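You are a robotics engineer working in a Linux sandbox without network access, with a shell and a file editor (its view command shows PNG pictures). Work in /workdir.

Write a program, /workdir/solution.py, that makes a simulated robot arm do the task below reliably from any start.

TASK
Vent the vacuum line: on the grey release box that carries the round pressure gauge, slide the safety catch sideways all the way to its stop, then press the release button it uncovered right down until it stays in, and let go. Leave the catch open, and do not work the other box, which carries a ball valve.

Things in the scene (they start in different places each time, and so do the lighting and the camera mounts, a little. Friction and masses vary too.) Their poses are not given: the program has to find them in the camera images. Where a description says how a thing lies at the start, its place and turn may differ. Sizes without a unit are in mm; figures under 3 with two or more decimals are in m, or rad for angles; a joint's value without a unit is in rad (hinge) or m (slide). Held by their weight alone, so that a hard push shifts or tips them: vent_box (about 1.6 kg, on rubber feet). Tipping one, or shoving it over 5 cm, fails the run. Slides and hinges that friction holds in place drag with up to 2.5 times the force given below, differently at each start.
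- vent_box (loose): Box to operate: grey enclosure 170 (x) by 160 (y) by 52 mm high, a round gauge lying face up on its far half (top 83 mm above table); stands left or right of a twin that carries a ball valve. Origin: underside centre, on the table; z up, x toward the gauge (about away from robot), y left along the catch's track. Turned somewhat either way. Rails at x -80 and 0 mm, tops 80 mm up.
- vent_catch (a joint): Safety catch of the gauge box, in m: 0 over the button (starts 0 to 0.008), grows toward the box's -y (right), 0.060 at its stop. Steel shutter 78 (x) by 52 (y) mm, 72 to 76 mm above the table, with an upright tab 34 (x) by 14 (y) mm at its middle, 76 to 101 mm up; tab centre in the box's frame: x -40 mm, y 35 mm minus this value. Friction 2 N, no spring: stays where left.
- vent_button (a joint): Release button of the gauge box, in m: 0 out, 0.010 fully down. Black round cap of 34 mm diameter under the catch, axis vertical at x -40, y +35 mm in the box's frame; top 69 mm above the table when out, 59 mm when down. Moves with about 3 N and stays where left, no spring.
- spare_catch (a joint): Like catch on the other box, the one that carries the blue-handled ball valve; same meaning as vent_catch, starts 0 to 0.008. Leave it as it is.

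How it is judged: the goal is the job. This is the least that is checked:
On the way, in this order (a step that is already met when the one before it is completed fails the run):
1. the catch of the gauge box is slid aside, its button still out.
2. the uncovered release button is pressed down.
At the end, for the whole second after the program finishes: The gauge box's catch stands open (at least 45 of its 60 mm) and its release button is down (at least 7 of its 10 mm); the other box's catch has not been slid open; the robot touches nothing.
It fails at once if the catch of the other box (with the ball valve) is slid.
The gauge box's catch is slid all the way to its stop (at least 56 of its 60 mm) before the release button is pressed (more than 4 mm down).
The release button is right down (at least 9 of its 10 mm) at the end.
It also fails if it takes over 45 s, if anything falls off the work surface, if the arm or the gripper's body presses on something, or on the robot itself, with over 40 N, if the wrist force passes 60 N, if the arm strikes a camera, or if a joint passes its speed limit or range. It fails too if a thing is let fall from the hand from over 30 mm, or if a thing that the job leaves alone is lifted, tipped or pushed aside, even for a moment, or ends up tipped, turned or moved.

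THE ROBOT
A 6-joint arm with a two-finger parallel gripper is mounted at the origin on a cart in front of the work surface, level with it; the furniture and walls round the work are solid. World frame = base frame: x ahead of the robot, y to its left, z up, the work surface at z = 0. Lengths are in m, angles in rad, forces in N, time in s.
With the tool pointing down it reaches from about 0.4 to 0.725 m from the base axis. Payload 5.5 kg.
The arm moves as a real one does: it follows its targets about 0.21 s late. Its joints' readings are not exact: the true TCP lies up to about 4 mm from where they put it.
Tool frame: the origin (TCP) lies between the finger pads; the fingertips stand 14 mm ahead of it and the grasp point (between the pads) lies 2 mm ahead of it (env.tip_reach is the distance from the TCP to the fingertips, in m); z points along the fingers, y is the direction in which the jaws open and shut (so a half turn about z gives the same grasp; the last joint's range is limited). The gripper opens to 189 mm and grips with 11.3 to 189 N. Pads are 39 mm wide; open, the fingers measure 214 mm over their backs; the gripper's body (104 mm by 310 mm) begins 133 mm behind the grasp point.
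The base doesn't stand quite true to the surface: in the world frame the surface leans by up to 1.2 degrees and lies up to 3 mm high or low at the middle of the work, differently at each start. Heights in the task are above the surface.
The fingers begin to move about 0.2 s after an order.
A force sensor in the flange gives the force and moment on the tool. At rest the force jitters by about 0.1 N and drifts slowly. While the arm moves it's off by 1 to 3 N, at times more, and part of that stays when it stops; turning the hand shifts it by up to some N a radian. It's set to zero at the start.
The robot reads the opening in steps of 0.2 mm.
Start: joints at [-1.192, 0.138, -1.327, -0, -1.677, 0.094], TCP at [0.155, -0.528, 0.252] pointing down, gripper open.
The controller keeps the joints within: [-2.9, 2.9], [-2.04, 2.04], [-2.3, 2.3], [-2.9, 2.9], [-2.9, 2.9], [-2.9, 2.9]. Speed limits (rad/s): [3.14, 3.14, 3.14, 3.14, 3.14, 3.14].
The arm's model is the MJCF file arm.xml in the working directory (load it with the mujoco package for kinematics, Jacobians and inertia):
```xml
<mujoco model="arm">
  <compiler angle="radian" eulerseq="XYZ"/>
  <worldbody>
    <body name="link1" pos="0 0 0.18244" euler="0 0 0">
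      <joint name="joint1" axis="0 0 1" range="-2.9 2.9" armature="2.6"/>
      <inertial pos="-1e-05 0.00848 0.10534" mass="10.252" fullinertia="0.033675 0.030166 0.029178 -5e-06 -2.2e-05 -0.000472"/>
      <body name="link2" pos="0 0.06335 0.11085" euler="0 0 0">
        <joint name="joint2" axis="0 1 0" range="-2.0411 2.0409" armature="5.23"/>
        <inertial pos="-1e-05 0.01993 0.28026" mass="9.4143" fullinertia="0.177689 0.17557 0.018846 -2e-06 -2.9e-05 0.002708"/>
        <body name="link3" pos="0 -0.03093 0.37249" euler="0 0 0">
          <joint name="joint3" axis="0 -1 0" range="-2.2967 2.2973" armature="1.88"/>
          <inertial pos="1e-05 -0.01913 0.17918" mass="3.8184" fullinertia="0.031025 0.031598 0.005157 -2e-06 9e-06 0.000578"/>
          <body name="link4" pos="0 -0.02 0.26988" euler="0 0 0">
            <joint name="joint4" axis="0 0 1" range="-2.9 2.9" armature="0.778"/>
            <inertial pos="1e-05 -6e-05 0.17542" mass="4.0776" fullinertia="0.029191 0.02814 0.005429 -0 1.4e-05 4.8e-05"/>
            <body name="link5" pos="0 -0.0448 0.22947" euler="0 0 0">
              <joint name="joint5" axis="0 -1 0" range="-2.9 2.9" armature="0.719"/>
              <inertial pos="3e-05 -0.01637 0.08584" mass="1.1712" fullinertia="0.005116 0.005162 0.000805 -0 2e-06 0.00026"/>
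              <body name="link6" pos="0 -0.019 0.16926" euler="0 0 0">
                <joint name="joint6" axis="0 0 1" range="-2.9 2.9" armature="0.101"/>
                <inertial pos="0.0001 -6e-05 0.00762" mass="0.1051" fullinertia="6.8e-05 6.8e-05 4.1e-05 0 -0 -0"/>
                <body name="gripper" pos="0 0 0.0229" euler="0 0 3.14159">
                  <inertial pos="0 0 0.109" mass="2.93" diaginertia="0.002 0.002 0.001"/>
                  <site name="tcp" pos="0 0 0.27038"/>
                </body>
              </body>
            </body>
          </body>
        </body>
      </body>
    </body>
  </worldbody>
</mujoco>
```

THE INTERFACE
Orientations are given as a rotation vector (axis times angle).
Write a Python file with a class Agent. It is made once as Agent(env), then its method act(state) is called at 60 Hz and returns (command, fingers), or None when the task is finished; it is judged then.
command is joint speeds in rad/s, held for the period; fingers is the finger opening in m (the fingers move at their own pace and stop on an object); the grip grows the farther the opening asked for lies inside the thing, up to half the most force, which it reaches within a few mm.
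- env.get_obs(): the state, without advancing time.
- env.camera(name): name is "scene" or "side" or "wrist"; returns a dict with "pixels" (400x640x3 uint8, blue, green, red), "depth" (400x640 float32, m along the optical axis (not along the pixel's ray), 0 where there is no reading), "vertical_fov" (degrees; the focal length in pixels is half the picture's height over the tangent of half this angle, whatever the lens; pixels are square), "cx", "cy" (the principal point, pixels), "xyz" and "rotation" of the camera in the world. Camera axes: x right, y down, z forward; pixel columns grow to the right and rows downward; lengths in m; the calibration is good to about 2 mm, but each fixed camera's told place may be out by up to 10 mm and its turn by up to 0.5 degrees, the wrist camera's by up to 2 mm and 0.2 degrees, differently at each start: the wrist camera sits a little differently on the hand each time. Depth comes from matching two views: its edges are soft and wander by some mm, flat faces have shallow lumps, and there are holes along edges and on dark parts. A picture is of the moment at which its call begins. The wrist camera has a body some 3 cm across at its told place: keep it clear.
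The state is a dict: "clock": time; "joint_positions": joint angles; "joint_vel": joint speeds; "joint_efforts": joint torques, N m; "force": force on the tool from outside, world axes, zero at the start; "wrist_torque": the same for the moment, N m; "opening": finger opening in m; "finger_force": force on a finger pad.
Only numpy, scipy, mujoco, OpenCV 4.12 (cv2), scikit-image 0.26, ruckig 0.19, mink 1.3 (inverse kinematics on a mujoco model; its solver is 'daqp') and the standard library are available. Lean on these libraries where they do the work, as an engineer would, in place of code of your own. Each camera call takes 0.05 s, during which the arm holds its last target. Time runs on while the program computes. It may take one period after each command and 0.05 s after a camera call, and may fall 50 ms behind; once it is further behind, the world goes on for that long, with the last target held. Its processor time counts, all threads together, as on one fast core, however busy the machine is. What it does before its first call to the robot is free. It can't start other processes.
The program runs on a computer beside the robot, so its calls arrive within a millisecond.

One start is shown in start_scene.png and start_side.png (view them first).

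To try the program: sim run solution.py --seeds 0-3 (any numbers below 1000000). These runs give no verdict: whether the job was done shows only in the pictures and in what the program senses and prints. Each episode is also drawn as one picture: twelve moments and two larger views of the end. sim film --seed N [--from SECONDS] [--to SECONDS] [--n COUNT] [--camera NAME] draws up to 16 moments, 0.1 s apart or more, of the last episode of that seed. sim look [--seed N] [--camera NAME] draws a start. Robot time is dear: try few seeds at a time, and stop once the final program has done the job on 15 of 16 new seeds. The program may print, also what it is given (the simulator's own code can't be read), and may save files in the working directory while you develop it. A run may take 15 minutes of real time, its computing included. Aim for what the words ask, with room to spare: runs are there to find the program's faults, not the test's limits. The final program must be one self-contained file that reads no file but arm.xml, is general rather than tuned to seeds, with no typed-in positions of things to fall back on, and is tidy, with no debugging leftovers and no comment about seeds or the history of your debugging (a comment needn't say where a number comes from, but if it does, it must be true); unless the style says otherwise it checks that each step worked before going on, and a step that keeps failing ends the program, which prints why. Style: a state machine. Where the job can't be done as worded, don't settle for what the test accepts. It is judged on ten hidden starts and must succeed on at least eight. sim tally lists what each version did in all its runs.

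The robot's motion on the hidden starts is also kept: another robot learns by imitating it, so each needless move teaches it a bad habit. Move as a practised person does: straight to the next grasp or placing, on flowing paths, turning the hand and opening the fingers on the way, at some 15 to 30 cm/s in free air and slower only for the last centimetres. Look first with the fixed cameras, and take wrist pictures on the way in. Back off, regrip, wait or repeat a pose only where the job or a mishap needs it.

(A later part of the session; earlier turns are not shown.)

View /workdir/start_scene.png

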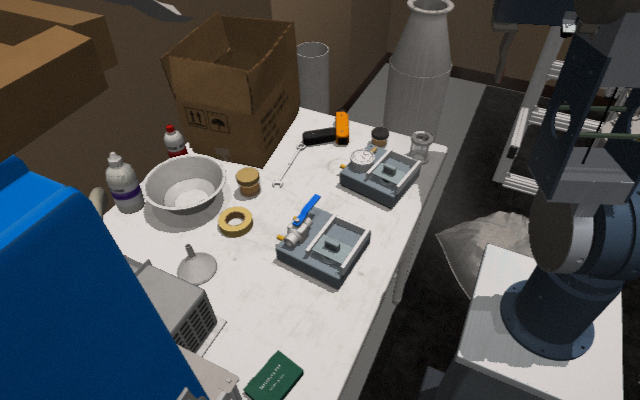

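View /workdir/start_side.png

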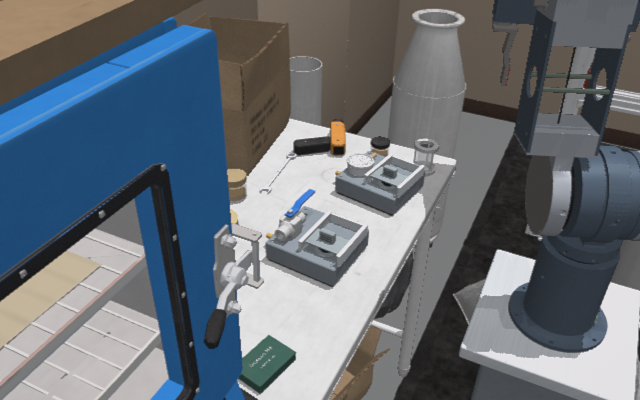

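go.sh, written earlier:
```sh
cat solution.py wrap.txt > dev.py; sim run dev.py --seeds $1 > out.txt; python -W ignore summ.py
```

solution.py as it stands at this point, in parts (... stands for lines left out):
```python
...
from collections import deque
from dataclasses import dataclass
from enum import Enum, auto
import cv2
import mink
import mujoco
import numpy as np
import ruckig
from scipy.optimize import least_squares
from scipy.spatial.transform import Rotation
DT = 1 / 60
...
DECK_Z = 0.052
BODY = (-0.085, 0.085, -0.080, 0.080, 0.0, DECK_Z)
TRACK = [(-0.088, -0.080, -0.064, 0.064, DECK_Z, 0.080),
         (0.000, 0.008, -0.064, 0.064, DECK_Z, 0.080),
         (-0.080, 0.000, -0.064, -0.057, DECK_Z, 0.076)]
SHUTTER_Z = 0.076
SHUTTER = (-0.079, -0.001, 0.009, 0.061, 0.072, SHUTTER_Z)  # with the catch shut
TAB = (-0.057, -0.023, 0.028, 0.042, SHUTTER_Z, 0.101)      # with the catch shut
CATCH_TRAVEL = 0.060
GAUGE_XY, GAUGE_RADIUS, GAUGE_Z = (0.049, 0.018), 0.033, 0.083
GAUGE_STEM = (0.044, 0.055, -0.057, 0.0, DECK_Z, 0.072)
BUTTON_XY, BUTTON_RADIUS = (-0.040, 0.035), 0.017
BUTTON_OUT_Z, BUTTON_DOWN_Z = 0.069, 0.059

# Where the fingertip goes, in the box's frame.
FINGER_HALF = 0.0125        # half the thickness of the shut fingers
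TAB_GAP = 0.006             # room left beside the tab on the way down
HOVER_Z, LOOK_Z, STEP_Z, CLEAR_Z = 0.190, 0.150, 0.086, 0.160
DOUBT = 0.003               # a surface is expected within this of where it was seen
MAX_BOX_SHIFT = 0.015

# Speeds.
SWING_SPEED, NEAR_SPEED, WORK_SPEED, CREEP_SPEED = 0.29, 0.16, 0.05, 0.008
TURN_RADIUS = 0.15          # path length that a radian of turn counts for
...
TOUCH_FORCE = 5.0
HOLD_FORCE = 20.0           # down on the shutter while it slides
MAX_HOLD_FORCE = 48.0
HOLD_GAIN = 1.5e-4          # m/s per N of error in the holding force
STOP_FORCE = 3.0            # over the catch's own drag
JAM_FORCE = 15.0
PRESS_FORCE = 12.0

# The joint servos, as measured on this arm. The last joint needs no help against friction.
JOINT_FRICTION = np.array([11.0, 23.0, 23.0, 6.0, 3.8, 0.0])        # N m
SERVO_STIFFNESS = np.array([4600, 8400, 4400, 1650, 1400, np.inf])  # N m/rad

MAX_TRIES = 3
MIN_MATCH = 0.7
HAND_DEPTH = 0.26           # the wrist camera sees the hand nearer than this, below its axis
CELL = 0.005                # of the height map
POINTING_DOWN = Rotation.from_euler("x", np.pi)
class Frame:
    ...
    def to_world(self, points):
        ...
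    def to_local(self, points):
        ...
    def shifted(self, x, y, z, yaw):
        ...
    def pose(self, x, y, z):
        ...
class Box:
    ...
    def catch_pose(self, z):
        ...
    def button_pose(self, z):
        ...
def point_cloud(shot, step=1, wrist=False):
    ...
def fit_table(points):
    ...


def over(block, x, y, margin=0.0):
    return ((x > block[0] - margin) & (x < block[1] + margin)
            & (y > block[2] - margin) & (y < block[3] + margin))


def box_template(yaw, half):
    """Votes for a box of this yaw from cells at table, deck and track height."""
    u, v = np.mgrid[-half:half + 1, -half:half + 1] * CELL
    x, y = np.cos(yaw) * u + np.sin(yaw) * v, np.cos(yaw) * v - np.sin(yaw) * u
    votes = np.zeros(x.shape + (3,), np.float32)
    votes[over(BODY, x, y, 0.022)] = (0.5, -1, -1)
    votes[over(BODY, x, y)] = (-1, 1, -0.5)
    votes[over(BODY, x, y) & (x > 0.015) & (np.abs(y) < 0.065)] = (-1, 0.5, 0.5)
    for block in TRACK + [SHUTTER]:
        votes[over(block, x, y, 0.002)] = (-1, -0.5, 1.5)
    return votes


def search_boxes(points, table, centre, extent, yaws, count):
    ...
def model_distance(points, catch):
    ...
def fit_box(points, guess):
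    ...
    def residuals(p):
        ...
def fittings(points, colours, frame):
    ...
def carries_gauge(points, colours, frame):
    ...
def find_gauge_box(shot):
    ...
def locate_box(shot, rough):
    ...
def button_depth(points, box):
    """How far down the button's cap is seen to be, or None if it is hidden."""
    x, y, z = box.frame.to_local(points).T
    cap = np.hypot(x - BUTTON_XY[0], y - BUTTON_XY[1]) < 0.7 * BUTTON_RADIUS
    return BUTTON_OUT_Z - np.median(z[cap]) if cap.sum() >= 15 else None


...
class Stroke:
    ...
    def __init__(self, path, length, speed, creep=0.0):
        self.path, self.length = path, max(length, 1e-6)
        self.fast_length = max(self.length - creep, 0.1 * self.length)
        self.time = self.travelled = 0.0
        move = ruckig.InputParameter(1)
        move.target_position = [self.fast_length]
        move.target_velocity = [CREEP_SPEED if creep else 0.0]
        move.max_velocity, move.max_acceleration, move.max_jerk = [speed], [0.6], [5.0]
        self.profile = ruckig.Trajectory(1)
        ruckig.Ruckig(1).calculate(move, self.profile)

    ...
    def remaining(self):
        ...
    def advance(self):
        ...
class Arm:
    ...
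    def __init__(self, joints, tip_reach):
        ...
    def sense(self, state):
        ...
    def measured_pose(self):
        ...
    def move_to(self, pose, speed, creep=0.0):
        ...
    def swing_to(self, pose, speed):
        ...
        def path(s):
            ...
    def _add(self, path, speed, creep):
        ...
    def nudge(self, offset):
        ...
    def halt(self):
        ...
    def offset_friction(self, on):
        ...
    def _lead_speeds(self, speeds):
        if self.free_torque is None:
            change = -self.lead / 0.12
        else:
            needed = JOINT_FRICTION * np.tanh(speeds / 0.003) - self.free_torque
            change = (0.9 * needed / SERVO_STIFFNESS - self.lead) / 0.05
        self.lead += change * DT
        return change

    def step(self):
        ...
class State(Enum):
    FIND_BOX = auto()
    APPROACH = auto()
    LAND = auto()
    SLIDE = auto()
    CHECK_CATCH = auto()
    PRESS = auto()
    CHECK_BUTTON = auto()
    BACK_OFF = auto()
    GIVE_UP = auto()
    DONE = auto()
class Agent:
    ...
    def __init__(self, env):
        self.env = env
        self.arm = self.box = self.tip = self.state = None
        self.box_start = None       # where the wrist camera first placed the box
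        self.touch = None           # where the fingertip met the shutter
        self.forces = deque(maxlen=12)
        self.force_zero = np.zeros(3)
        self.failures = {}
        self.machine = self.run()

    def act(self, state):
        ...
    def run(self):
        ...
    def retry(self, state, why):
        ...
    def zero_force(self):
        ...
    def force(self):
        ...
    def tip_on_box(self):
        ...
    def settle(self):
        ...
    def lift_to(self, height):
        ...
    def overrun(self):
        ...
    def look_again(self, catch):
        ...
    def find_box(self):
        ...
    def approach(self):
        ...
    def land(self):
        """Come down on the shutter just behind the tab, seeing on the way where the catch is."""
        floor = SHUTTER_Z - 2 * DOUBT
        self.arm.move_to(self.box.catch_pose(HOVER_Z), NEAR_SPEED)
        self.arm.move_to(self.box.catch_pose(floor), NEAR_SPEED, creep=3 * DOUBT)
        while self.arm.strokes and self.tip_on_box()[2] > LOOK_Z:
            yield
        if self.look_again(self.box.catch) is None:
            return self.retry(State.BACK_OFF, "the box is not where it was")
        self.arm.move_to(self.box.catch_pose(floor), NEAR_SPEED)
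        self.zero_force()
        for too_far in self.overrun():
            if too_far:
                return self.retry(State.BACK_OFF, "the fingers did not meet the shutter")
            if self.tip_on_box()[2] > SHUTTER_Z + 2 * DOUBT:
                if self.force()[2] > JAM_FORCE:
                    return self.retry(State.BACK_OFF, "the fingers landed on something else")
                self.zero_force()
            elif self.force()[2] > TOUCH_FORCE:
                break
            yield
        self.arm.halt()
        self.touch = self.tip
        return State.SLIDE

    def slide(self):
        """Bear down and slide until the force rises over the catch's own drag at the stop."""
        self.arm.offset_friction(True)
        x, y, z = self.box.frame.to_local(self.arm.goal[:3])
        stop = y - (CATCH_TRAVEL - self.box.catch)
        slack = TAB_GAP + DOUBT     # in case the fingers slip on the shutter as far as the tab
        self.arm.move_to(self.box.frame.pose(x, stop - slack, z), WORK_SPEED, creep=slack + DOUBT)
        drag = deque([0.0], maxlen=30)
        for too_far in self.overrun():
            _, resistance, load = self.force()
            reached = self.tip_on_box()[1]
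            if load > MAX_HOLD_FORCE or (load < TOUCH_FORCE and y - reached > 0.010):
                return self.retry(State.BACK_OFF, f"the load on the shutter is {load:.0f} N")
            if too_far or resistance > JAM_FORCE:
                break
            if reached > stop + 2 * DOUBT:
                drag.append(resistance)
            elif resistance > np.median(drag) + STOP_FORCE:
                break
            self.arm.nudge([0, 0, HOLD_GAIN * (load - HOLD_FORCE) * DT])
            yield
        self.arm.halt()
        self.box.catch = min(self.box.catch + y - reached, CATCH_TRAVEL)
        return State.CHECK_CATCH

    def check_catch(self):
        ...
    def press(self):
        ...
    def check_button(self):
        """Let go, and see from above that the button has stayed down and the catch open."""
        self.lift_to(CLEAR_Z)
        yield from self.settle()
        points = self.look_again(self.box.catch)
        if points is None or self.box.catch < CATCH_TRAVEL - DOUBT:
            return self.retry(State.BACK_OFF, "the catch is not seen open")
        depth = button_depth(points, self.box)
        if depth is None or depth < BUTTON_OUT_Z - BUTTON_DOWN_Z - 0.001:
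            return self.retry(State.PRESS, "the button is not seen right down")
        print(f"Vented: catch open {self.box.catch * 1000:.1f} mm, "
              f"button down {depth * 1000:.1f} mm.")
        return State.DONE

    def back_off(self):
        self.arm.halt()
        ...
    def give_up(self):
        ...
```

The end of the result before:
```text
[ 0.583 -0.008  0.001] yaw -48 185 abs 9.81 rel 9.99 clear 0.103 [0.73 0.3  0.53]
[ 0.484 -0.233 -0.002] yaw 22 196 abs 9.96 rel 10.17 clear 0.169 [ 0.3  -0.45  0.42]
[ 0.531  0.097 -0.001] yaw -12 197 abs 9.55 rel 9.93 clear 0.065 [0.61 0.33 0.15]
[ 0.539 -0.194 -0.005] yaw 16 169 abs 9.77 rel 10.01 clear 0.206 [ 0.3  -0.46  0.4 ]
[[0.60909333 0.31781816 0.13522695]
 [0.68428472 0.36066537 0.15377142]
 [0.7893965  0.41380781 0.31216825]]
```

```bash
cd /workdir; python - <<'E'
s=open('solution.py').read()
def rep(a,b):
    global s
    assert s.count(a)==1,a
    s=s.replace(a,b)
rep('''    cap = np.hypot(x - BUTTON_XY[0], y - BUTTON_XY[1]) < 0.7 * BUTTON_RADIUS
    return BUTTON_OUT_Z - np.median(z[cap]) if cap.sum() >= 15 else None
''','''    radius = np.hypot(x - BUTTON_XY[0], y - BUTTON_XY[1])
    cap = z[radius < 0.7 * BUTTON_RADIUS]
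    deck = z[(radius > 0.027) & (radius < 0.040) & over(SHUTTER, x, y, -0.005)]
    if min(len(cap), len(deck)) < 15:
        return None
    return (BUTTON_OUT_Z - DECK_Z) - (np.median(cap) - np.median(deck))
''')
rep('''        move.max_velocity, move.max_acceleration, move.max_jerk = [speed], [0.6], [5.0]
''','''        acceleration = min(speed / 0.3, 0.6)
        move.max_velocity = [speed]
        move.max_acceleration = [acceleration]
        move.max_jerk = [acceleration / 0.1]
''')
rep("[11.0, 23.0, 23.0, 6.0, 3.8, 0.0]","[11.5, 23.5, 23.5, 6.3, 3.7, 0.0]")
rep("(0.9 * needed / SERVO_STIFFNESS - self.lead) / 0.05","(0.95 * needed / SERVO_STIFFNESS - self.lead) / 0.04")
rep('''        self.touch = None           # where the fingertip met the shutter
''','''        self.touch = None           # where the fingertip met the shutter
        self.bottomed = False       # whether the last press met a hard stop at the right depth
''')
rep('''            yield
        self.arm.halt()
        return State.CHECK_BUTTON
''','''            yield
        self.arm.halt()
        self.bottomed = not too_far and self.tip_on_box()[2] < bottom + 0.0015
        return State.CHECK_BUTTON
''')
rep('''        depth = button_depth(points, self.box)
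        if depth is None or depth < BUTTON_OUT_Z - BUTTON_DOWN_Z - 0.001:
            return self.retry(State.PRESS, "the button is not seen right down")
        print(f"Vented: catch open {self.box.catch * 1000:.1f} mm, "
              f"button down {depth * 1000:.1f} mm.")
''','''        depth = button_depth(points, self.box)
        if depth is None:
            down, evidence = self.bottomed, "by feel"
        else:
            down, evidence = depth > BUTTON_OUT_Z - BUTTON_DOWN_Z - 0.001, f"{depth * 1000:.1f} mm"
        if not down:
            return self.retry(State.PRESS, f"the button is not right down ({evidence})")
        print(f"Vented: catch open {self.box.catch * 1000:.1f} mm, button down {evidence}.")
''')
open('solution.py','w').write(s)
E
sh go.sh 4-9
```

```text
4 T 10.4 touch 79.0 slid 55.8 drag 5.0(+0.8) stopF 9.1 load 23..33 Fx 15| btn 2.9 peak 27 depth 17.1 | box moved 0.4 mm 0.3 deg [13.3 23.7 24.   nan  3.8] [('61.7', '10.1')] [] 32.36 data/r3903275963.pkl
5 T 9.6 touch 75.8 slid 51.8 drag 4.9(+0.9) stopF 14.4 load 16..34 Fx 5| btn 2.8 peak 28 depth 16.6 | box moved 0.2 mm 0.8 deg [12.6 24.  24.8  6.3  3.9] [('60.0', '10.3')] [] 31.69 data/r3903202865.pkl
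6 T 11.5 touch 75.5 slid 59.1 drag 2.8(+0.8) stopF 11.7 load 19..30 Fx 9| btn 4.4 peak 28 depth 17.1 | box moved 0.3 mm 0.4 deg [13.  25.  24.   6.2  4.1] [('60.2', '10.4')] [] 28.5 data/r3904849589.pkl
7 T 9.5 touch 77.7 slid 56.2 drag 4.9(+0.7) stopF 9.9 load 22..32 Fx 12| btn 5.5 peak 29 depth 17.2 | box moved 0.1 mm 0.3 deg [12.2 24.4 24.8  6.5  3.8] [('60.5', '10.1')] [] 31.15 data/r3904263700.pkl
8 T 10.8 touch 76.7 slid 56.4 drag 4.9(+1.4) stopF 8.7 load 19..30 Fx 13| btn 3.3 peak 28 depth 17.0 | box moved 0.5 mm 0.4 deg [13.2 23.8 24.2  nan  3.7] [('60.0', '9.9')] [] 29.15 data/r3916564584.pkl
9 T 10.0 touch 75.9 slid 56.2 drag 3.5(+1.0) stopF 12.2 load 19..35 Fx 5| btn 5.0 peak 30 depth 16.9 | box moved 0.6 mm 0.1 deg [13.4 24.5 24.8  6.7  3.8] [('60.9', '10.1')] [] 31.99 data/r3917060949.pkl
```

```bash
cd /workdir; python - <<'E'
import pickle,numpy as np
log,shots,_=pickle.load(open('data/r3903275963.pkl','rb'))
t=np.array([l[0] for l in log]);p=np.array([l[5] for l in log]);T=np.arange(0,t[-1],.1)
P=np.c_[[np.interp(T,t,p[:,k]) for k in range(3)]].T
print((np.linalg.norm(np.diff(P,axis=0),axis=1)*1e3).round().astype(int).tolist());print([(s[0],round(s[1],2)) for s in shots])
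s=open('solution.py').read()
def rep(a,b):
    global s
    assert s.count(a)==1,a
    s=s.replace(a,b)
rep("TAB_GAP = 0.006 ","TAB_GAP = 0.008 ")
rep("NEAR_SPEED, creep=3 * DOUBT)","NEAR_SPEED, creep=3.5 * DOUBT)")
open('solution.py','w').write(s)
E
cat > exp.txt <<'E'

class Agent(Agent):
    n=m=0
    def slide(s):
        s.n+=1
        if s.n==1: s.box.catch+=.03
        return (yield from super().slide())
    def press(s):
        s.m+=1
        if s.m==1:
            t=s.touch; s.touch=t+[0,0,.012]; r=yield from super().press(); s.touch=t; return r
        return (yield from super().press())
E
cat solution.py wrap.txt exp.txt > dev.py; sim run dev.py --seeds 10
```

```text
[0, 0, 0, 0, 3, 8, 14, 20, 25, 28, 29, 30, 30, 30, 30, 30, 30, 30, 29, 29, 29, 29, 29, 29, 29, 29, 29, 28, 28, 28, 28, 28, 28, 27, 25, 18, 15, 13, 13, 15, 16, 16, 13, 13, 13, 10, 6, 3, 2, 0, 0, 1, 2, 3, 4, 5, 5, 5, 5, 5, 5, 5, 4, 3, 2, 1, 1, 1, 1, 1, 1, 0, 1, 3, 2, 5, 9, 9, 6, 4, 2, 3, 4, 6, 4, 3, 2, 1, 1, 1, 1, 0, 0, 0, 0, 6, 13, 17, 17, 16, 14, 10, 6]
[('scene', 0.0), ('wrist', 3.42), ('wrist', 4.13), ('wrist', 7.67), ('wrist', 10.38)]
seed 10: ran (23.07 s, 0.12 s of it while the program computed)
  peaks (forces smoothed over 0.04 s; joint_speed as a share of its limit): {'wrist_N': 28.22, 'joint_speed': 0.16}
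  printed:
    0.00 APPROACH box [ 555.   160.     5.8    6.1   13.9 -436.3] c=0.0 m=0.00 tip [ -75.6 -791.   236.1] F [0. 0. 0.]
    3.74 LAND box [ 558.   151.9   -0.4   -4.8   14.9 -433.3] c=0.0 m=0.93 tip [  5.2   6.1 201.9] F [ 2.  -1.2  1.7]
    5.67 SLIDE box [ 557.5  151.8    0.    -4.9   14.8 -440.9] c=38.3 m=0.96 tip [-39.7  54.4  76.8] F [-1.9 -0.6  7.7]
    8.56 CHECK_CATCH box [ 557.5  151.8    0.    -4.9   14.8 -440.9] c=60.0 m=0.96 tip [-39.9  23.5  76.6] F [-5.   2.3 17.8]
    CHECK_CATCH: the catch is open only 39 mm; trying again.
    9.06 BACK_OFF box [ 557.7  151.9   -0.4   -4.8   14.9 -434.5] c=38.9 m=0.93 tip [-40.2  23.2  85. ] F [ 0.6 -0.6  0.7]
    10.32 LAND box [ 557.4  151.5   -0.1   -4.3   14.5 -438.9] c=38.9 m=0.90 tip [-40.2  30.4 187.9] F [ 0.2 -0.   1.1]
    12.24 SLIDE box [ 557.3  151.3   -0.1   -4.2   14.5 -436.2] c=36.1 m=0.92 tip [-39.5  26.4  76.8] F [-0.6 -0.9  6.9]
    13.46 CHECK_CATCH box [ 557.3  151.3   -0.1   -4.2   14.5 -436.2] c=57.7 m=0.92 tip [-39.7   4.8  76.6] F [-6.2  7.1 18.4]
    14.14 PRESS box [ 557.6  152.    -0.4   -4.1   14.6 -425.7] c=59.4 m=0.93 tip [-37.5  10.8  89.1] F [0.5 0.1 0.2]
    16.31 CHECK_BUTTON box [ 557.6  152.    -0.4   -4.1   14.6 -425.7] c=59.4 m=0.93 tip [-39.8  35.2  67. ] F [ 0.4 -3.2  6.9]
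    CHECK_BUTTON: the button is not right down (3.4 mm); trying again.
    17.48 PRESS box [ 557.6  151.3   -0.    -4.3   14.5 -438.1] c=60.0 m=0.92 tip [-41.2  36.  158.1] F [ 0.5  0.  -0.7]
    20.51 CHECK_BUTTON box [ 557.6  151.3   -0.    -4.3   14.5 -438.1] c=60.0 m=0.92 tip [-39.8  35.2  59.8] F [-5.2 -0.1 13.6]
    Vented: catch open 60.3 mm, button down 10.2 mm.
    21.73 DONE box [ 557.6  151.6   -0.1   -4.2   14.6 -434.9] c=60.3 m=0.92 tip [-39.7  35.1 158.2] F [ 0.1  0.2 -0.9]
    data/r3986819089.pkl
seed 10 drawn, picture: /workdir/pics/film_26_10.png
1 run
```

```bash
cd /workdir; awk 'length>100' solution.py; sed -n '1,75p;235,560p' solution.py
```

```text
"""Vent the vacuum line: slide the gauge box's safety catch open, then press its release button.

The shut fingers serve as one fingertip. They land on the catch's shutter just behind its tab and
slide it until the stop is felt, bearing down all the way: the catch can drag as hard as the
box's feet grip, so a plain sideways push would shove the box. They then step back over the
button, press it until it bottoms out, and lift away.
A fixed camera picks the box; wrist pictures place it exactly and confirm each step.

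Lengths are in m, angles in rad, forces in N. A pose is (x, y, z, roll, pitch, yaw) of the
fingertip, the angles being zero for a hand that points down with its camera toward +x.
"""
from collections import deque
from dataclasses import dataclass
from enum import Enum, auto

import cv2
import mink
import mujoco
import numpy as np
import ruckig
from scipy.optimize import least_squares
from scipy.spatial.transform import Rotation

DT = 1 / 60

# The boxes, in their own frame. Blocks are (x0, x1, y0, y1, z0, z1).
DECK_Z = 0.052
BODY = (-0.085, 0.085, -0.080, 0.080, 0.0, DECK_Z)
TRACK = [(-0.088, -0.080, -0.064, 0.064, DECK_Z, 0.080),
         (0.000, 0.008, -0.064, 0.064, DECK_Z, 0.080),
         (-0.080, 0.000, -0.064, -0.057, DECK_Z, 0.076)]
SHUTTER_Z = 0.076
SHUTTER = (-0.079, -0.001, 0.009, 0.061, 0.072, SHUTTER_Z)  # with the catch shut
TAB = (-0.057, -0.023, 0.028, 0.042, SHUTTER_Z, 0.101)      # with the catch shut
CATCH_TRAVEL = 0.060
GAUGE_XY, GAUGE_RADIUS, GAUGE_Z = (0.049, 0.018), 0.033, 0.083
GAUGE_STEM = (0.044, 0.055, -0.057, 0.0, DECK_Z, 0.072)
BUTTON_XY, BUTTON_RADIUS = (-0.040, 0.035), 0.017
BUTTON_OUT_Z, BUTTON_DOWN_Z = 0.069, 0.059

# Where the fingertip goes, in the box's frame.
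FINGER_HALF = 0.0125        # half the thickness of the shut fingers
TAB_GAP = 0.008             # room left beside the tab on the way down
HOVER_Z, LOOK_Z, STEP_Z, CLEAR_Z = 0.190, 0.150, 0.086, 0.160
DOUBT = 0.003               # a surface is expected within this of where it was seen
MAX_BOX_SHIFT = 0.015

# Speeds.
SWING_SPEED, NEAR_SPEED, WORK_SPEED, CREEP_SPEED = 0.29, 0.16, 0.05, 0.008
TURN_RADIUS = 0.15          # path length that a radian of turn counts for

# Forces.
TOUCH_FORCE = 5.0
HOLD_FORCE = 20.0           # down on the shutter while it slides
MAX_HOLD_FORCE = 48.0
HOLD_GAIN = 1.5e-4          # m/s per N of error in the holding force
STOP_FORCE = 3.0            # over the catch's own drag
JAM_FORCE = 15.0
PRESS_FORCE = 12.0

# The joint servos, as measured on this arm. The last joint needs no help against friction.
JOINT_FRICTION = np.array([11.5, 23.5, 23.5, 6.3, 3.7, 0.0])        # N m
SERVO_STIFFNESS = np.array([4600, 8400, 4400, 1650, 1400, np.inf])  # N m/rad

MAX_TRIES = 3
MIN_MATCH = 0.7
HAND_DEPTH = 0.26           # the wrist camera sees the hand nearer than this, below its axis
CELL = 0.005                # of the height map
POINTING_DOWN = Rotation.from_euler("x", np.pi)


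# ---------------------------------------------------------------------------------- vision

@dataclass
class Frame:
    frames = [frame for frame, score in found
              if score > 0.008 and carries_gauge(points, colours, frame)]
    return Box(frames[0]) if len(frames) == 1 else None


def locate_box(shot, rough):
    """The gauge box, exactly, from a wrist picture on the way in; None if it isn't there.

    The hand may hide the catch in this view, so its value is carried over from `rough`.
    """
    points, colours = point_cloud(shot, step=2, wrist=True)
    near = np.linalg.norm(points[:, :2] - rough.frame.origin[:2], axis=1) < 0.25
    points, colours = points[near], colours[near]
    table = fit_table(points)
    if table is None:
        return None
    yaws = rough.frame.rotation.as_euler("xyz")[2] + np.radians(np.arange(-12, 13, 4))
    (frame, _), = search_boxes(points, table, rough.frame.origin[:2], 0.04, yaws, 1)
    box = fit_box(points, Box(frame, rough.catch))
    if box.match < MIN_MATCH or not carries_gauge(points, colours, box.frame):
        return None
    return Box(box.frame, rough.catch, box.match)


def button_depth(points, box):
    """How far down the button's cap is seen to be, or None if it is hidden."""
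    x, y, z = box.frame.to_local(points).T
    radius = np.hypot(x - BUTTON_XY[0], y - BUTTON_XY[1])
    cap = z[radius < 0.7 * BUTTON_RADIUS]
    deck = z[(radius > 0.027) & (radius < 0.040) & over(SHUTTER, x, y, -0.005)]
    if min(len(cap), len(deck)) < 15:
        return None
    return (BUTTON_OUT_Z - DECK_Z) - (np.median(cap) - np.median(deck))


# ---------------------------------------------------------------------------------- motion

class Stroke:
    """A jerk-limited move along path(0..1) whose last `creep` metres are at creeping speed."""

    def __init__(self, path, length, speed, creep=0.0):
        self.path, self.length = path, max(length, 1e-6)
        self.fast_length = max(self.length - creep, 0.1 * self.length)
        self.time = self.travelled = 0.0
        move = ruckig.InputParameter(1)
        move.target_position = [self.fast_length]
        move.target_velocity = [CREEP_SPEED if creep else 0.0]
        acceleration = min(speed / 0.3, 0.6)
        move.max_velocity = [speed]
        move.max_acceleration = [acceleration]
        move.max_jerk = [acceleration / 0.1]
        self.profile = ruckig.Trajectory(1)
        ruckig.Ruckig(1).calculate(move, self.profile)

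    @property
    def remaining(self):
        return self.length - self.travelled

    def advance(self):
        """Go on for a period; returns the offset of the point reached from the path's end."""
        self.time += DT
        late = self.time - self.profile.duration
        if late < 0:
            self.travelled = self.profile.at_time(self.time)[0][0]
        else:
            self.travelled = min(self.fast_length + CREEP_SPEED * late, self.length)
        return self.path(self.travelled / self.length) - self.path(1.0)


class Arm:
    """Steers the fingertip along strokes. Strokes that overlap add up, which rounds corners."""

    def __init__(self, joints, tip_reach):
        model = mujoco.MjModel.from_xml_path("arm.xml")
        model.site("tcp").pos[2] += tip_reach
        self.commanded = mink.Configuration(model, joints)
        self.measured = mink.Configuration(model, joints)
        self.task = mink.FrameTask("tcp", "site", position_cost=1.0, orientation_cost=0.3)
        self.limits = [mink.ConfigurationLimit(model),
                       mink.VelocityLimit(model, {model.joint(k).name: 2.0 for k in range(6)})]
        self.setpoint = self.goal = self.measured_pose()
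        self.strokes = []
        self.torques = deque(maxlen=10)     # recent joint torques, less gravity's share
        self.free_torque = None             # the same just before contact, while bearing down
        self.lead = np.zeros(6)             # added to the joint targets against friction

    def sense(self, state):
        self.measured.update(state["joint_positions"])
        mujoco.mj_forward(self.measured.model, self.measured.data)
        self.torques.append(state["joint_efforts"] - self.measured.data.qfrc_bias)

    def measured_pose(self):
        tip = self.measured.get_transform_frame_to_world("tcp", "site")
        turn = Rotation.from_matrix(tip.rotation().as_matrix()) * POINTING_DOWN.inv()
        return np.r_[tip.translation(), turn.as_euler("xyz")]

    def move_to(self, pose, speed, creep=0.0):
        """Add a straight stroke from the end of the present ones."""
        start = self.goal
        return self._add(lambda s: start + s * (pose - start), speed, creep)

    def swing_to(self, pose, speed):
        """Add a stroke that curves round the base, keeping the arm within its reach."""
        start, end = (np.r_[np.hypot(p[0], p[1]), np.arctan2(p[1], p[0]), p[2:]]
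                      for p in (self.goal, pose))

        def path(s):
            radius, bearing, *rest = start + s * (end - start)
            return np.array([radius * np.cos(bearing), radius * np.sin(bearing), *rest])

        return self._add(path, speed, 0.0)

    def _add(self, path, speed, creep):
        steps = np.diff([path(s) for s in np.linspace(0, 1, 9)], axis=0)
        length = max(np.linalg.norm(steps[:, :3], axis=1).sum(),
                     TURN_RADIUS * np.linalg.norm(steps[:, 3:], axis=1).sum())
        self.strokes.append(Stroke(path, length, speed, creep))
        self.goal = path(1.0)
        return self.strokes[-1]

    def nudge(self, offset):
        """Shift the whole of the planned motion."""
        self.goal = self.goal + np.r_[offset, 0, 0, 0]

    def halt(self):
        self.strokes, self.goal = [], self.setpoint

    def offset_friction(self, on):
        """Switch on, at the moment of contact, a lead of each joint's target over its friction.

        Without it a joint that reverses in contact sticks while the others go on, which drives
        the fingertip millimetres into the surface.
        """
        self.free_torque = np.mean(list(self.torques)[:5], axis=0) if on else None

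    def _lead_speeds(self, speeds):
        if self.free_torque is None:
            change = -self.lead / 0.12
        else:
            needed = JOINT_FRICTION * np.tanh(speeds / 0.003) - self.free_torque
            change = (0.95 * needed / SERVO_STIFFNESS - self.lead) / 0.04
        self.lead += change * DT
        return change

    def step(self):
        """The joint speeds for the next period."""
        self.setpoint = self.goal + sum(stroke.advance() for stroke in self.strokes)
        self.strokes = [stroke for stroke in self.strokes if stroke.remaining > 0]
        turn = Rotation.from_euler("xyz", self.setpoint[3:]) * POINTING_DOWN
        self.task.set_target(mink.SE3.from_rotation_and_translation(
            mink.SO3.from_matrix(turn.as_matrix()), self.setpoint[:3]))
        speeds = mink.solve_ik(self.commanded, [self.task], DT, "daqp", damping=1e-6,
                               limits=self.limits)
        self.commanded.integrate_inplace(speeds, DT)
        return speeds + self._lead_speeds(speeds)


# --------------------------------------------------------------------------- state machine

class State(Enum):
    FIND_BOX = auto()
    APPROACH = auto()
    LAND = auto()
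    SLIDE = auto()
    CHECK_CATCH = auto()
    PRESS = auto()
    CHECK_BUTTON = auto()
    BACK_OFF = auto()
    GIVE_UP = auto()
    DONE = auto()


class Agent:
    """Each state is a generator that yields once a period and returns the next state."""

    def __init__(self, env):
        self.env = env
        self.arm = self.box = self.tip = self.state = None
        self.box_start = None       # where the wrist camera first placed the box
        self.touch = None           # where the fingertip met the shutter
        self.bottomed = False       # whether the last press met a hard stop at the right depth
        self.forces = deque(maxlen=12)
        self.force_zero = np.zeros(3)
        self.failures = {}
        self.machine = self.run()

    def act(self, state):
        if self.arm is None:
            self.arm = Arm(state["joint_positions"], self.env.tip_reach)
        self.arm.sense(state)
        self.tip = self.arm.measured_pose()[:3]
        self.forces.append(state["force"])
        if next(self.machine, State.DONE) is State.DONE:
            return None
        return self.arm.step(), 0.0

    def run(self):
        handlers = {State.FIND_BOX: self.find_box, State.APPROACH: self.approach,
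                    State.LAND: self.land, State.SLIDE: self.slide,
                    State.CHECK_CATCH: self.check_catch, State.PRESS: self.press,
                    State.CHECK_BUTTON: self.check_button, State.BACK_OFF: self.back_off,
                    State.GIVE_UP: self.give_up}
        self.state = State.FIND_BOX
        while self.state is not State.DONE:
            self.state = yield from handlers[self.state]()

    def retry(self, state, why):
        """The state to go to after the present one has failed."""
        count = self.failures[self.state] = self.failures.get(self.state, 0) + 1
        if count >= MAX_TRIES:
            print(f"Giving up: {self.state.name} failed {count} times: {why}.")
            return State.GIVE_UP
        print(f"{self.state.name}: {why}; trying again.")
        return state

    def zero_force(self):
        self.force_zero = np.mean(self.forces, axis=0)

    def force(self):
        """The force on the fingers in the box's axes, lightly smoothed."""
        recent = np.mean(list(self.forces)[-3:], axis=0)
        return self.box.frame.rotation.inv().apply(recent - self.force_zero)

    def tip_on_box(self):
        return self.box.frame.to_local(self.tip)

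    def settle(self):
        """Wait for the lagging arm to reach the end of its strokes."""
        while self.arm.strokes:
            yield
        for _ in range(30):
            if np.linalg.norm(self.tip - self.arm.goal[:3]) < 0.002:
                break
            yield

    def lift_to(self, height):
        x, y, z = self.box.frame.to_local(self.arm.goal[:3])
        return self.arm.move_to(self.box.frame.pose(x, y, max(z, height)), NEAR_SPEED)

    def overrun(self):
        """Tell each period whether the arm has had time to finish its strokes."""
        while self.arm.strokes:
            yield False
        yield from [False] * 24
        yield True

    def look_again(self, catch):
        """Refit the box to a new wrist picture; returns its points, or None if it does not fit."""
        points, _ = point_cloud(self.env.camera("wrist"), wrist=True)
        box = fit_box(points, Box(self.box.frame, catch))
        if box.match < MIN_MATCH:
            return None
        self.box = box
        return points

    def find_box(self):
        for camera in ("scene", "side"):
            self.box = find_gauge_box(self.env.camera(camera))
            if self.box:
                return State.APPROACH
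            yield
        return self.retry(State.FIND_BOX, "the fixed cameras show no box with a gauge")

    def approach(self):
        """Swing over the box, and place it exactly from a wrist picture on the way in."""
        hover = self.box.catch_pose(HOVER_Z)
        self.arm.swing_to(hover, SWING_SPEED)
        while self.arm.strokes and np.linalg.norm(self.tip - hover[:3]) > 0.08:
            yield
        box = locate_box(self.env.camera("wrist"), self.box)
        if box is None:
            yield from self.settle()
            return self.retry(State.APPROACH, "the wrist camera does not confirm the gauge box")
        self.box = box
        if self.box_start is None:
            self.box_start = box.frame.origin
        if np.linalg.norm(box.frame.origin - self.box_start) > MAX_BOX_SHIFT:
            print("Giving up: the box slides on the table instead of its catch.")
            return State.GIVE_UP
        return State.LAND

    def land(self):
        """Come down on the shutter just behind the tab, seeing on the way where the catch is."""
        floor = SHUTTER_Z - 2 * DOUBT
        self.arm.move_to(self.box.catch_pose(HOVER_Z), NEAR_SPEED)
        self.arm.move_to(self.box.catch_pose(floor), NEAR_SPEED, creep=3.5 * DOUBT)
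        while self.arm.strokes and self.tip_on_box()[2] > LOOK_Z:
            yield
        if self.look_again(self.box.catch) is None:
            return self.retry(State.BACK_OFF, "the box is not where it was")
        self.arm.move_to(self.box.catch_pose(floor), NEAR_SPEED)
        self.zero_force()
        for too_far in self.overrun():
            if too_far:
                return self.retry(State.BACK_OFF, "the fingers did not meet the shutter")
            if self.tip_on_box()[2] > SHUTTER_Z + 2 * DOUBT:
                if self.force()[2] > JAM_FORCE:
                    return self.retry(State.BACK_OFF, "the fingers landed on something else")
                self.zero_force()
            elif self.force()[2] > TOUCH_FORCE:
                break
            yield
        self.arm.halt()
        self.touch = self.tip
        return State.SLIDE

    def slide(self):
        """Bear down and slide until the force rises over the catch's own drag at the stop."""
        self.arm.offset_friction(True)
        x, y, z = self.box.frame.to_local(self.arm.goal[:3])
        stop = y - (CATCH_TRAVEL - self.box.catch)
        slack = TAB_GAP + DOUBT     # in case the fingers slip on the shutter as far as the tab
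        self.arm.move_to(self.box.frame.pose(x, stop - slack, z), WORK_SPEED, creep=slack + DOUBT)
        drag = deque([0.0], maxlen=30)
        for too_far in self.overrun():
            _, resistance, load = self.force()
            reached = self.tip_on_box()[1]
            if load > MAX_HOLD_FORCE or (load < TOUCH_FORCE and y - reached > 0.010):
                return self.retry(State.BACK_OFF, f"the load on the shutter is {load:.0f} N")
            if too_far or resistance > JAM_FORCE:
                break
            if reached > stop + 2 * DOUBT:
                drag.append(resistance)
            elif resistance > np.median(drag) + STOP_FORCE:
                break
            self.arm.nudge([0, 0, HOLD_GAIN * (load - HOLD_FORCE) * DT])
```

```bash
cd /workdir; python - <<'E'
s=open('solution.py').read()
def rep(a,b,n=1):
    global s
    assert s.count(a)==n,(a,s.count(a))
    s=s.replace(a,b)
rep("self.look_again(self.box.catch)","self.look_again()",3)
rep("def look_again(self, catch):","def look_again(self):")
rep("fit_box(points, Box(self.box.frame, catch))","fit_box(points, self.box)")
rep("score > 0.008","score > MIN_SCORE")
rep("MIN_MATCH = 0.7\n","MIN_SCORE = 0.008           # m^2 of the height map that must vote for a box\nMIN_MATCH = 0.7             # share of a box's points that must lie on its model\n")
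rep('''    def settle(self):''','''    def box_shift(self):
        return np.linalg.norm(self.box.frame.origin - self.box_start)

    def settle(self):''')
rep("if np.linalg.norm(box.frame.origin - self.box_start) > MAX_BOX_SHIFT:","if self.box_shift() > MAX_BOX_SHIFT:")
rep('''        print(f"Vented: catch open {self.box.catch * 1000:.1f} mm, button down {evidence}.")
''','''        print(f"Vented: catch open {self.box.catch * 1000:.1f} mm, button down {evidence}, "
              f"box within {self.box_shift() * 1000:.1f} mm of where it stood.")
''')
rep('''        """Tell each period whether the arm has had time to finish its strokes."""''','''        """Yield False each period, then True once the lagging arm has run out of stroke."""''')
rep("def box_template(yaw, half):\n    \"\"\"Votes for a box of this yaw from cells at table, deck and track height.","def box_template(yaw, half):\n    \"\"\"Votes for a box of this yaw from height-map cells at table, deck and track level.")
open('solution.py','w').write(s)
E
sim run solution.py --seeds 100-107 | grep -v drawn
```

```text
seed 100: ran (12.64 s, 0.16 s of it while the program computed)
  peaks (forces smoothed over 0.04 s; joint_speed as a share of its limit): {'wrist_N': 28.65, 'joint_speed': 0.16}
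  printed:
    Vented: catch open 60.2 mm, button down 10.2 mm, box within 0.8 mm of where it stood.
seed 101: ran (11.17 s, 0.16 s of it while the program computed)
  peaks (forces smoothed over 0.04 s; joint_speed as a share of its limit): {'wrist_N': 34.38, 'joint_speed': 0.18}
  printed:
    Vented: catch open 60.2 mm, button down 10.1 mm, box within 1.4 mm of where it stood.
seed 102: ran (11.92 s, 0.17 s of it while the program computed)
  peaks (forces smoothed over 0.04 s; joint_speed as a share of its limit): {'wrist_N': 28.92, 'joint_speed': 0.17}
  printed:
    Vented: catch open 60.6 mm, button down 10.5 mm, box within 1.0 mm of where it stood.
seed 103: ran (11.12 s, 0.15 s of it while the program computed)
  peaks (forces smoothed over 0.04 s; joint_speed as a share of its limit): {'wrist_N': 29.42, 'joint_speed': 0.17}
  printed:
    Vented: catch open 60.3 mm, button down 10.0 mm, box within 1.1 mm of where it stood.
seed 104: ran (12.4 s, 0.15 s of it while the program computed)
  peaks (forces smoothed over 0.04 s; joint_speed as a share of its limit): {'wrist_N': 28.6, 'joint_speed': 0.17}
  printed:
    Vented: catch open 60.3 mm, button down 10.0 mm, box within 0.9 mm of where it stood.
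seed 105: ran (12.46 s, 0.14 s of it while the program computed)
  peaks (forces smoothed over 0.04 s; joint_speed as a share of its limit): {'wrist_N': 27.86, 'joint_speed': 0.18}
  printed:
    Vented: catch open 59.8 mm, button down 10.2 mm, box within 1.0 mm of where it stood.
seed 106: ran (10.92 s, 0.15 s of it while the program computed)
  peaks (forces smoothed over 0.04 s; joint_speed as a share of its limit): {'wrist_N': 34.5, 'joint_speed': 0.19}
  printed:
    Vented: catch open 60.5 mm, button down 9.9 mm, box within 1.2 mm of where it stood.
seed 107: ran (12.13 s, 0.17 s of it while the program computed)
  peaks (forces smoothed over 0.04 s; joint_speed as a share of its limit): {'wrist_N': 29.14, 'joint_speed': 0.18}
  printed:
    Vented: catch open 60.2 mm, button down 10.0 mm, box within 1.3 mm of where it stood.
8 run
```

```bash
cd /workdir; sim run solution.py --seeds 108-115 | grep -v -e drawn -e printed; sim tally; python - <<'E'
import cv2,glob,numpy as np
I=[cv2.resize(cv2.imread(sorted(glob.glob(f'pics/film_*_{s}.png'))[-1])[675:],(800,300)) for s in range(100,116)]
cv2.imwrite('a.png',np.vstack([np.hstack(I[i:i+2]) for i in range(0,8,2)]));cv2.imwrite('b.png',np.vstack([np.hstack(I[i:i+2]) for i in range(8,16,2)]))
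E
```

View /workdir/a.png

View /workdir/b.png

```text
seed 108: ran (12.01 s, 0.14 s of it while the program computed)
  peaks (forces smoothed over 0.04 s; joint_speed as a share of its limit): {'wrist_N': 28.68, 'joint_speed': 0.18}
    Vented: catch open 60.3 mm, button down 10.0 mm, box within 1.4 mm of where it stood.
seed 109: ran (10.86 s, 0.14 s of it while the program computed)
  peaks (forces smoothed over 0.04 s; joint_speed as a share of its limit): {'wrist_N': 33.8, 'joint_speed': 0.19}
    Vented: catch open 60.2 mm, button down 10.0 mm, box within 1.0 mm of where it stood.
seed 110: ran (11.25 s, 0.13 s of it while the program computed)
  peaks (forces smoothed over 0.04 s; joint_speed as a share of its limit): {'wrist_N': 30.99, 'joint_speed': 0.17}
    Vented: catch open 61.4 mm, button down 10.0 mm, box within 1.2 mm of where it stood.
seed 111: ran (12.87 s, 0.14 s of it while the program computed)
  peaks (forces smoothed over 0.04 s; joint_speed as a share of its limit): {'wrist_N': 29.54, 'joint_speed': 0.19}
    Vented: catch open 60.5 mm, button down 9.8 mm, box within 0.3 mm of where it stood.
seed 112: ran (13.17 s, 0.14 s of it while the program computed)
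  peaks (forces smoothed over 0.04 s; joint_speed as a share of its limit): {'wrist_N': 28.41, 'joint_speed': 0.16}
    Vented: catch open 60.8 mm, button down 10.2 mm, box within 0.9 mm of where it stood.
seed 113: ran (12.78 s, 0.13 s of it while the program computed)
  peaks (forces smoothed over 0.04 s; joint_speed as a share of its limit): {'wrist_N': 30.23, 'joint_speed': 0.19}
    Vented: catch open 60.7 mm, button down 10.1 mm, box within 0.8 mm of where it stood.
seed 114: ran (10.85 s, 0.17 s of it while the program computed)
  peaks (forces smoothed over 0.04 s; joint_speed as a share of its limit): {'wrist_N': 31.28, 'joint_speed': 0.18}
    Vented: catch open 60.5 mm, button down 10.5 mm, box within 1.0 mm of where it stood.
seed 115: ran (10.4 s, 0.18 s of it while the program computed)
  peaks (forces smoothed over 0.04 s; joint_speed as a share of its limit): {'wrist_N': 35.08, 'joint_speed': 0.19}
    Vented: catch open 59.9 mm, button down 10.1 mm, box within 1.7 mm of where it stood.
8 run
version 1, probe.py: 6 runs, on seeds 0-5; peak wrist force 0 N, highest fall 0 mm, largest shift of a thing to be left alone 0 mm
version 2, probe2.py: 1 runs, on seeds 5; peak wrist force 2 N, highest fall 0 mm, largest shift of a thing to be left alone 0 mm
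version 3, dev.py: 1 runs, on seeds 0; peak wrist force 6 N, highest fall 0 mm, largest shift of a thing to be left alone 0 mm
version 4, dev.py: 1 runs, on seeds 0; peak wrist force 44 N, highest fall 0 mm, largest shift of a thing to be left alone 0 mm
version 5, dev.py: 1 runs, on seeds 0; peak wrist force 35 N, highest fall 0 mm, largest shift of a thing to be left alone 0 mm
version 6, dev.py: 4 runs, on seeds 0-3; peak wrist force 57 N, highest fall 0 mm, largest shift of a thing to be left alone 0 mm
version 7, dev.py: 1 runs, on seeds 1; peak wrist force 34 N, highest fall 0 mm, largest shift of a thing to be left alone 0 mm
version 8, dev.py: 4 runs, on seeds 0-3; peak wrist force 37 N, highest fall 0 mm, largest shift of a thing to be left alone 0 mm
version 9, dev.py: 6 runs, on seeds 4-9; peak wrist force 32 N, highest fall 0 mm, largest shift of a thing to be left alone 0 mm
version 10, dev.py: 1 runs, on seeds 10; peak wrist force 28 N, highest fall 0 mm, largest shift of a thing to be left alone 0 mm
version 11, solution.py as it stands: 16 runs, on seeds 100-115; peak wrist force 35 N, highest fall 0 mm, largest shift of a thing to be left alone 0 mm
```

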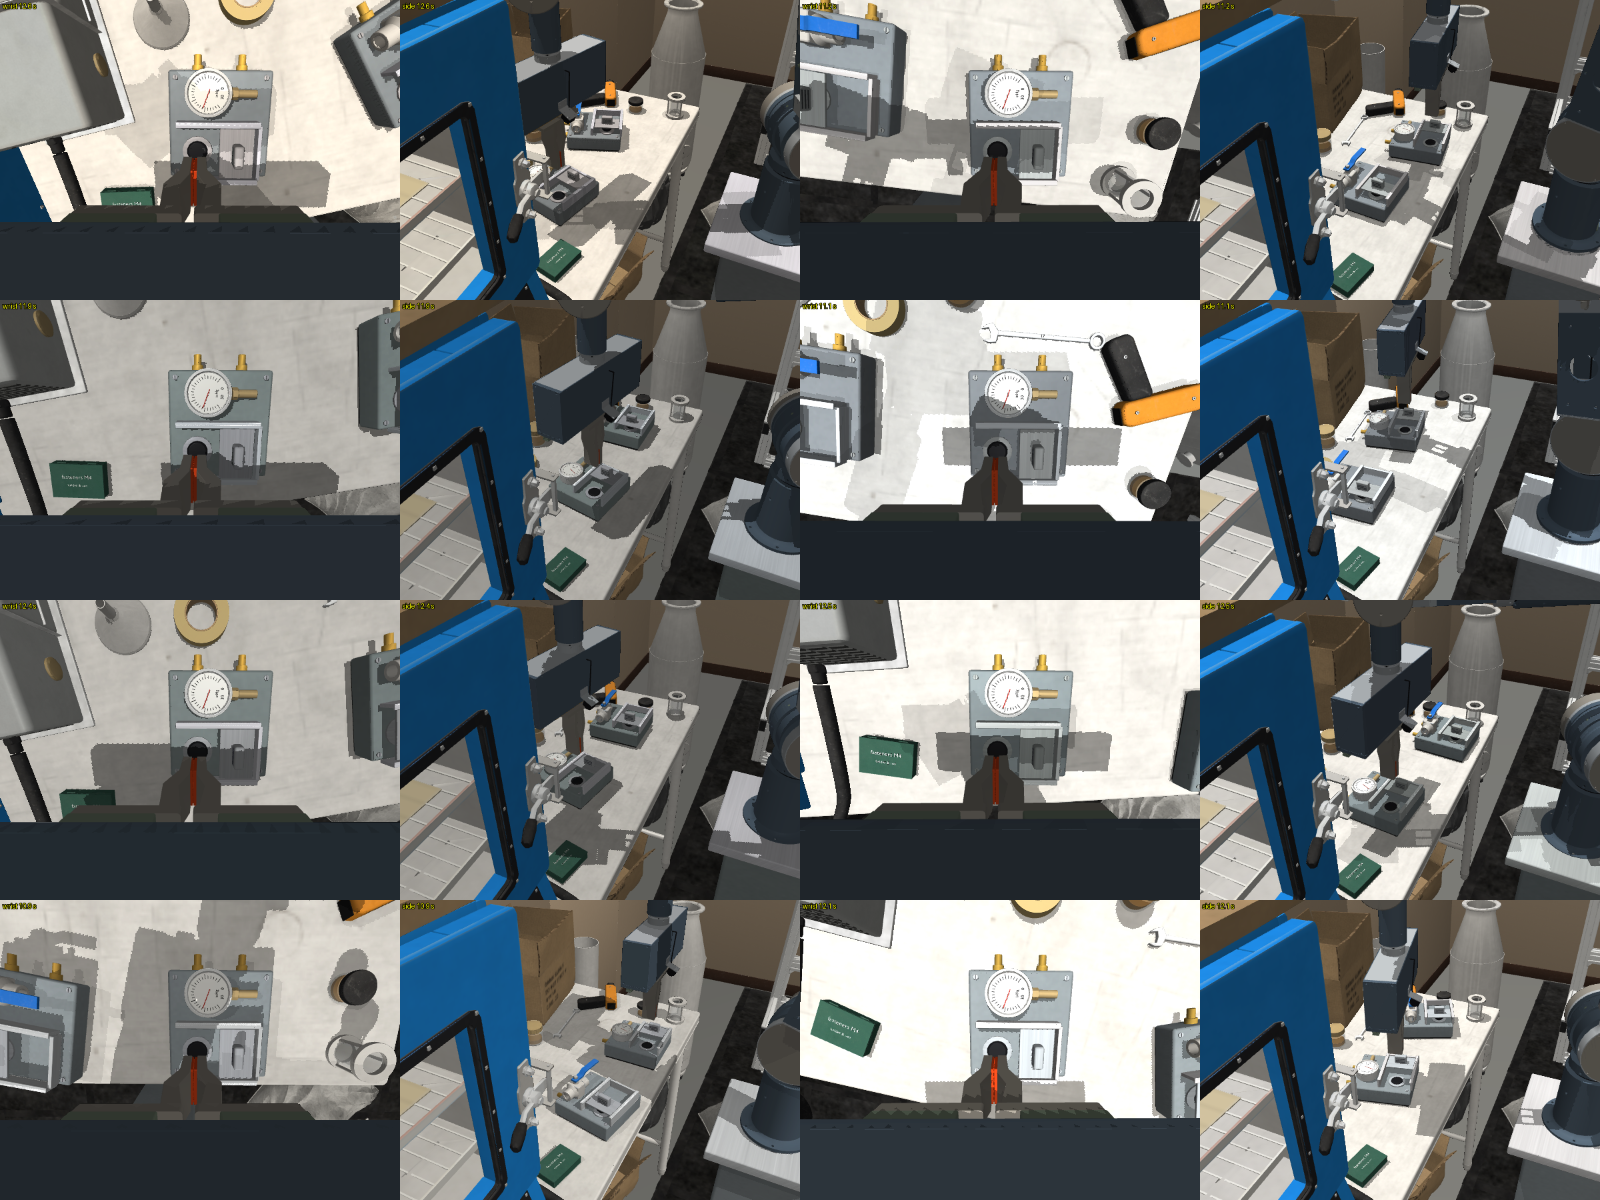

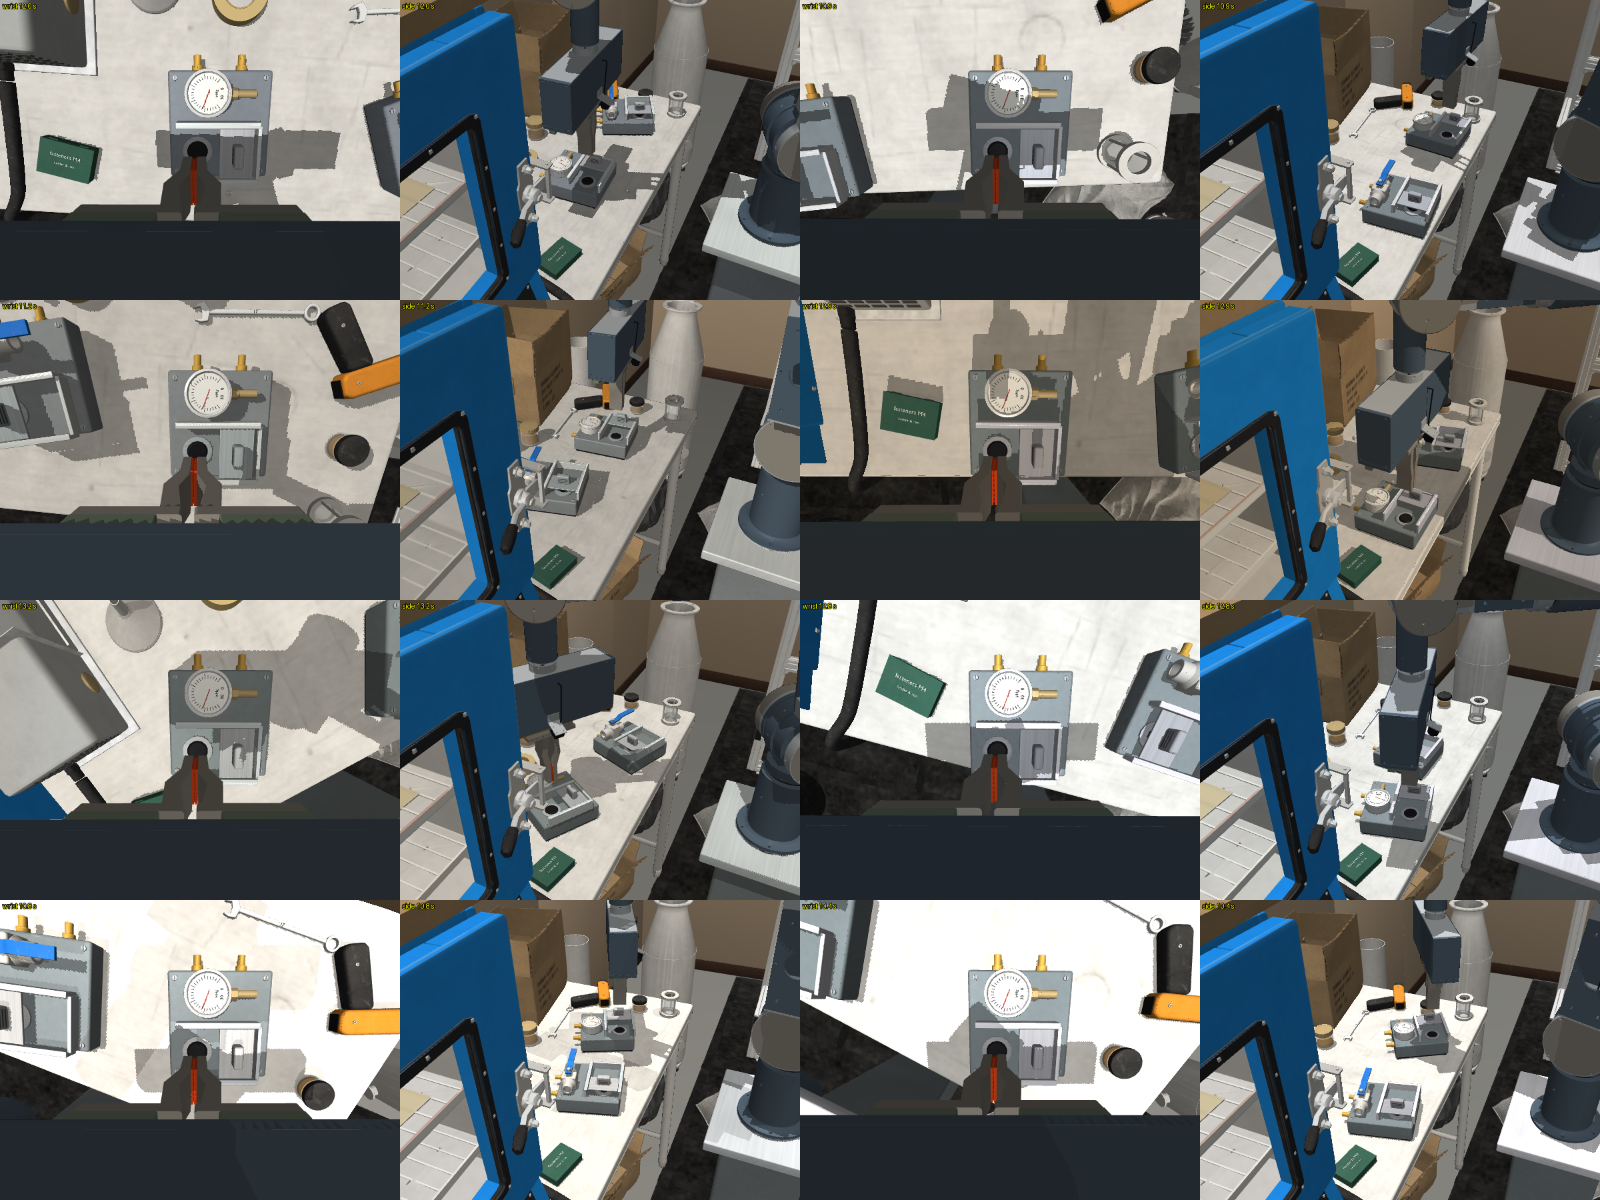

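```bash
cd /workdir; rm -rf data __pycache__ probe*.py v2.py v3.py viz.py off.py lg.py jl.py idn.py fitv.py chk.py summ.py dev.py go.sh wrap.txt exp.txt out.txt a.png b.png; ls; sim tally | tail -1
```

```text
arm.xml
pics
solution.py
start_scene.png
start_side.png
version 11, solution.py as it stands: 16 runs, on seeds 100-115; peak wrist force 35 N, highest fall 0 mm, largest shift of a thing to be left alone 0 mm
```

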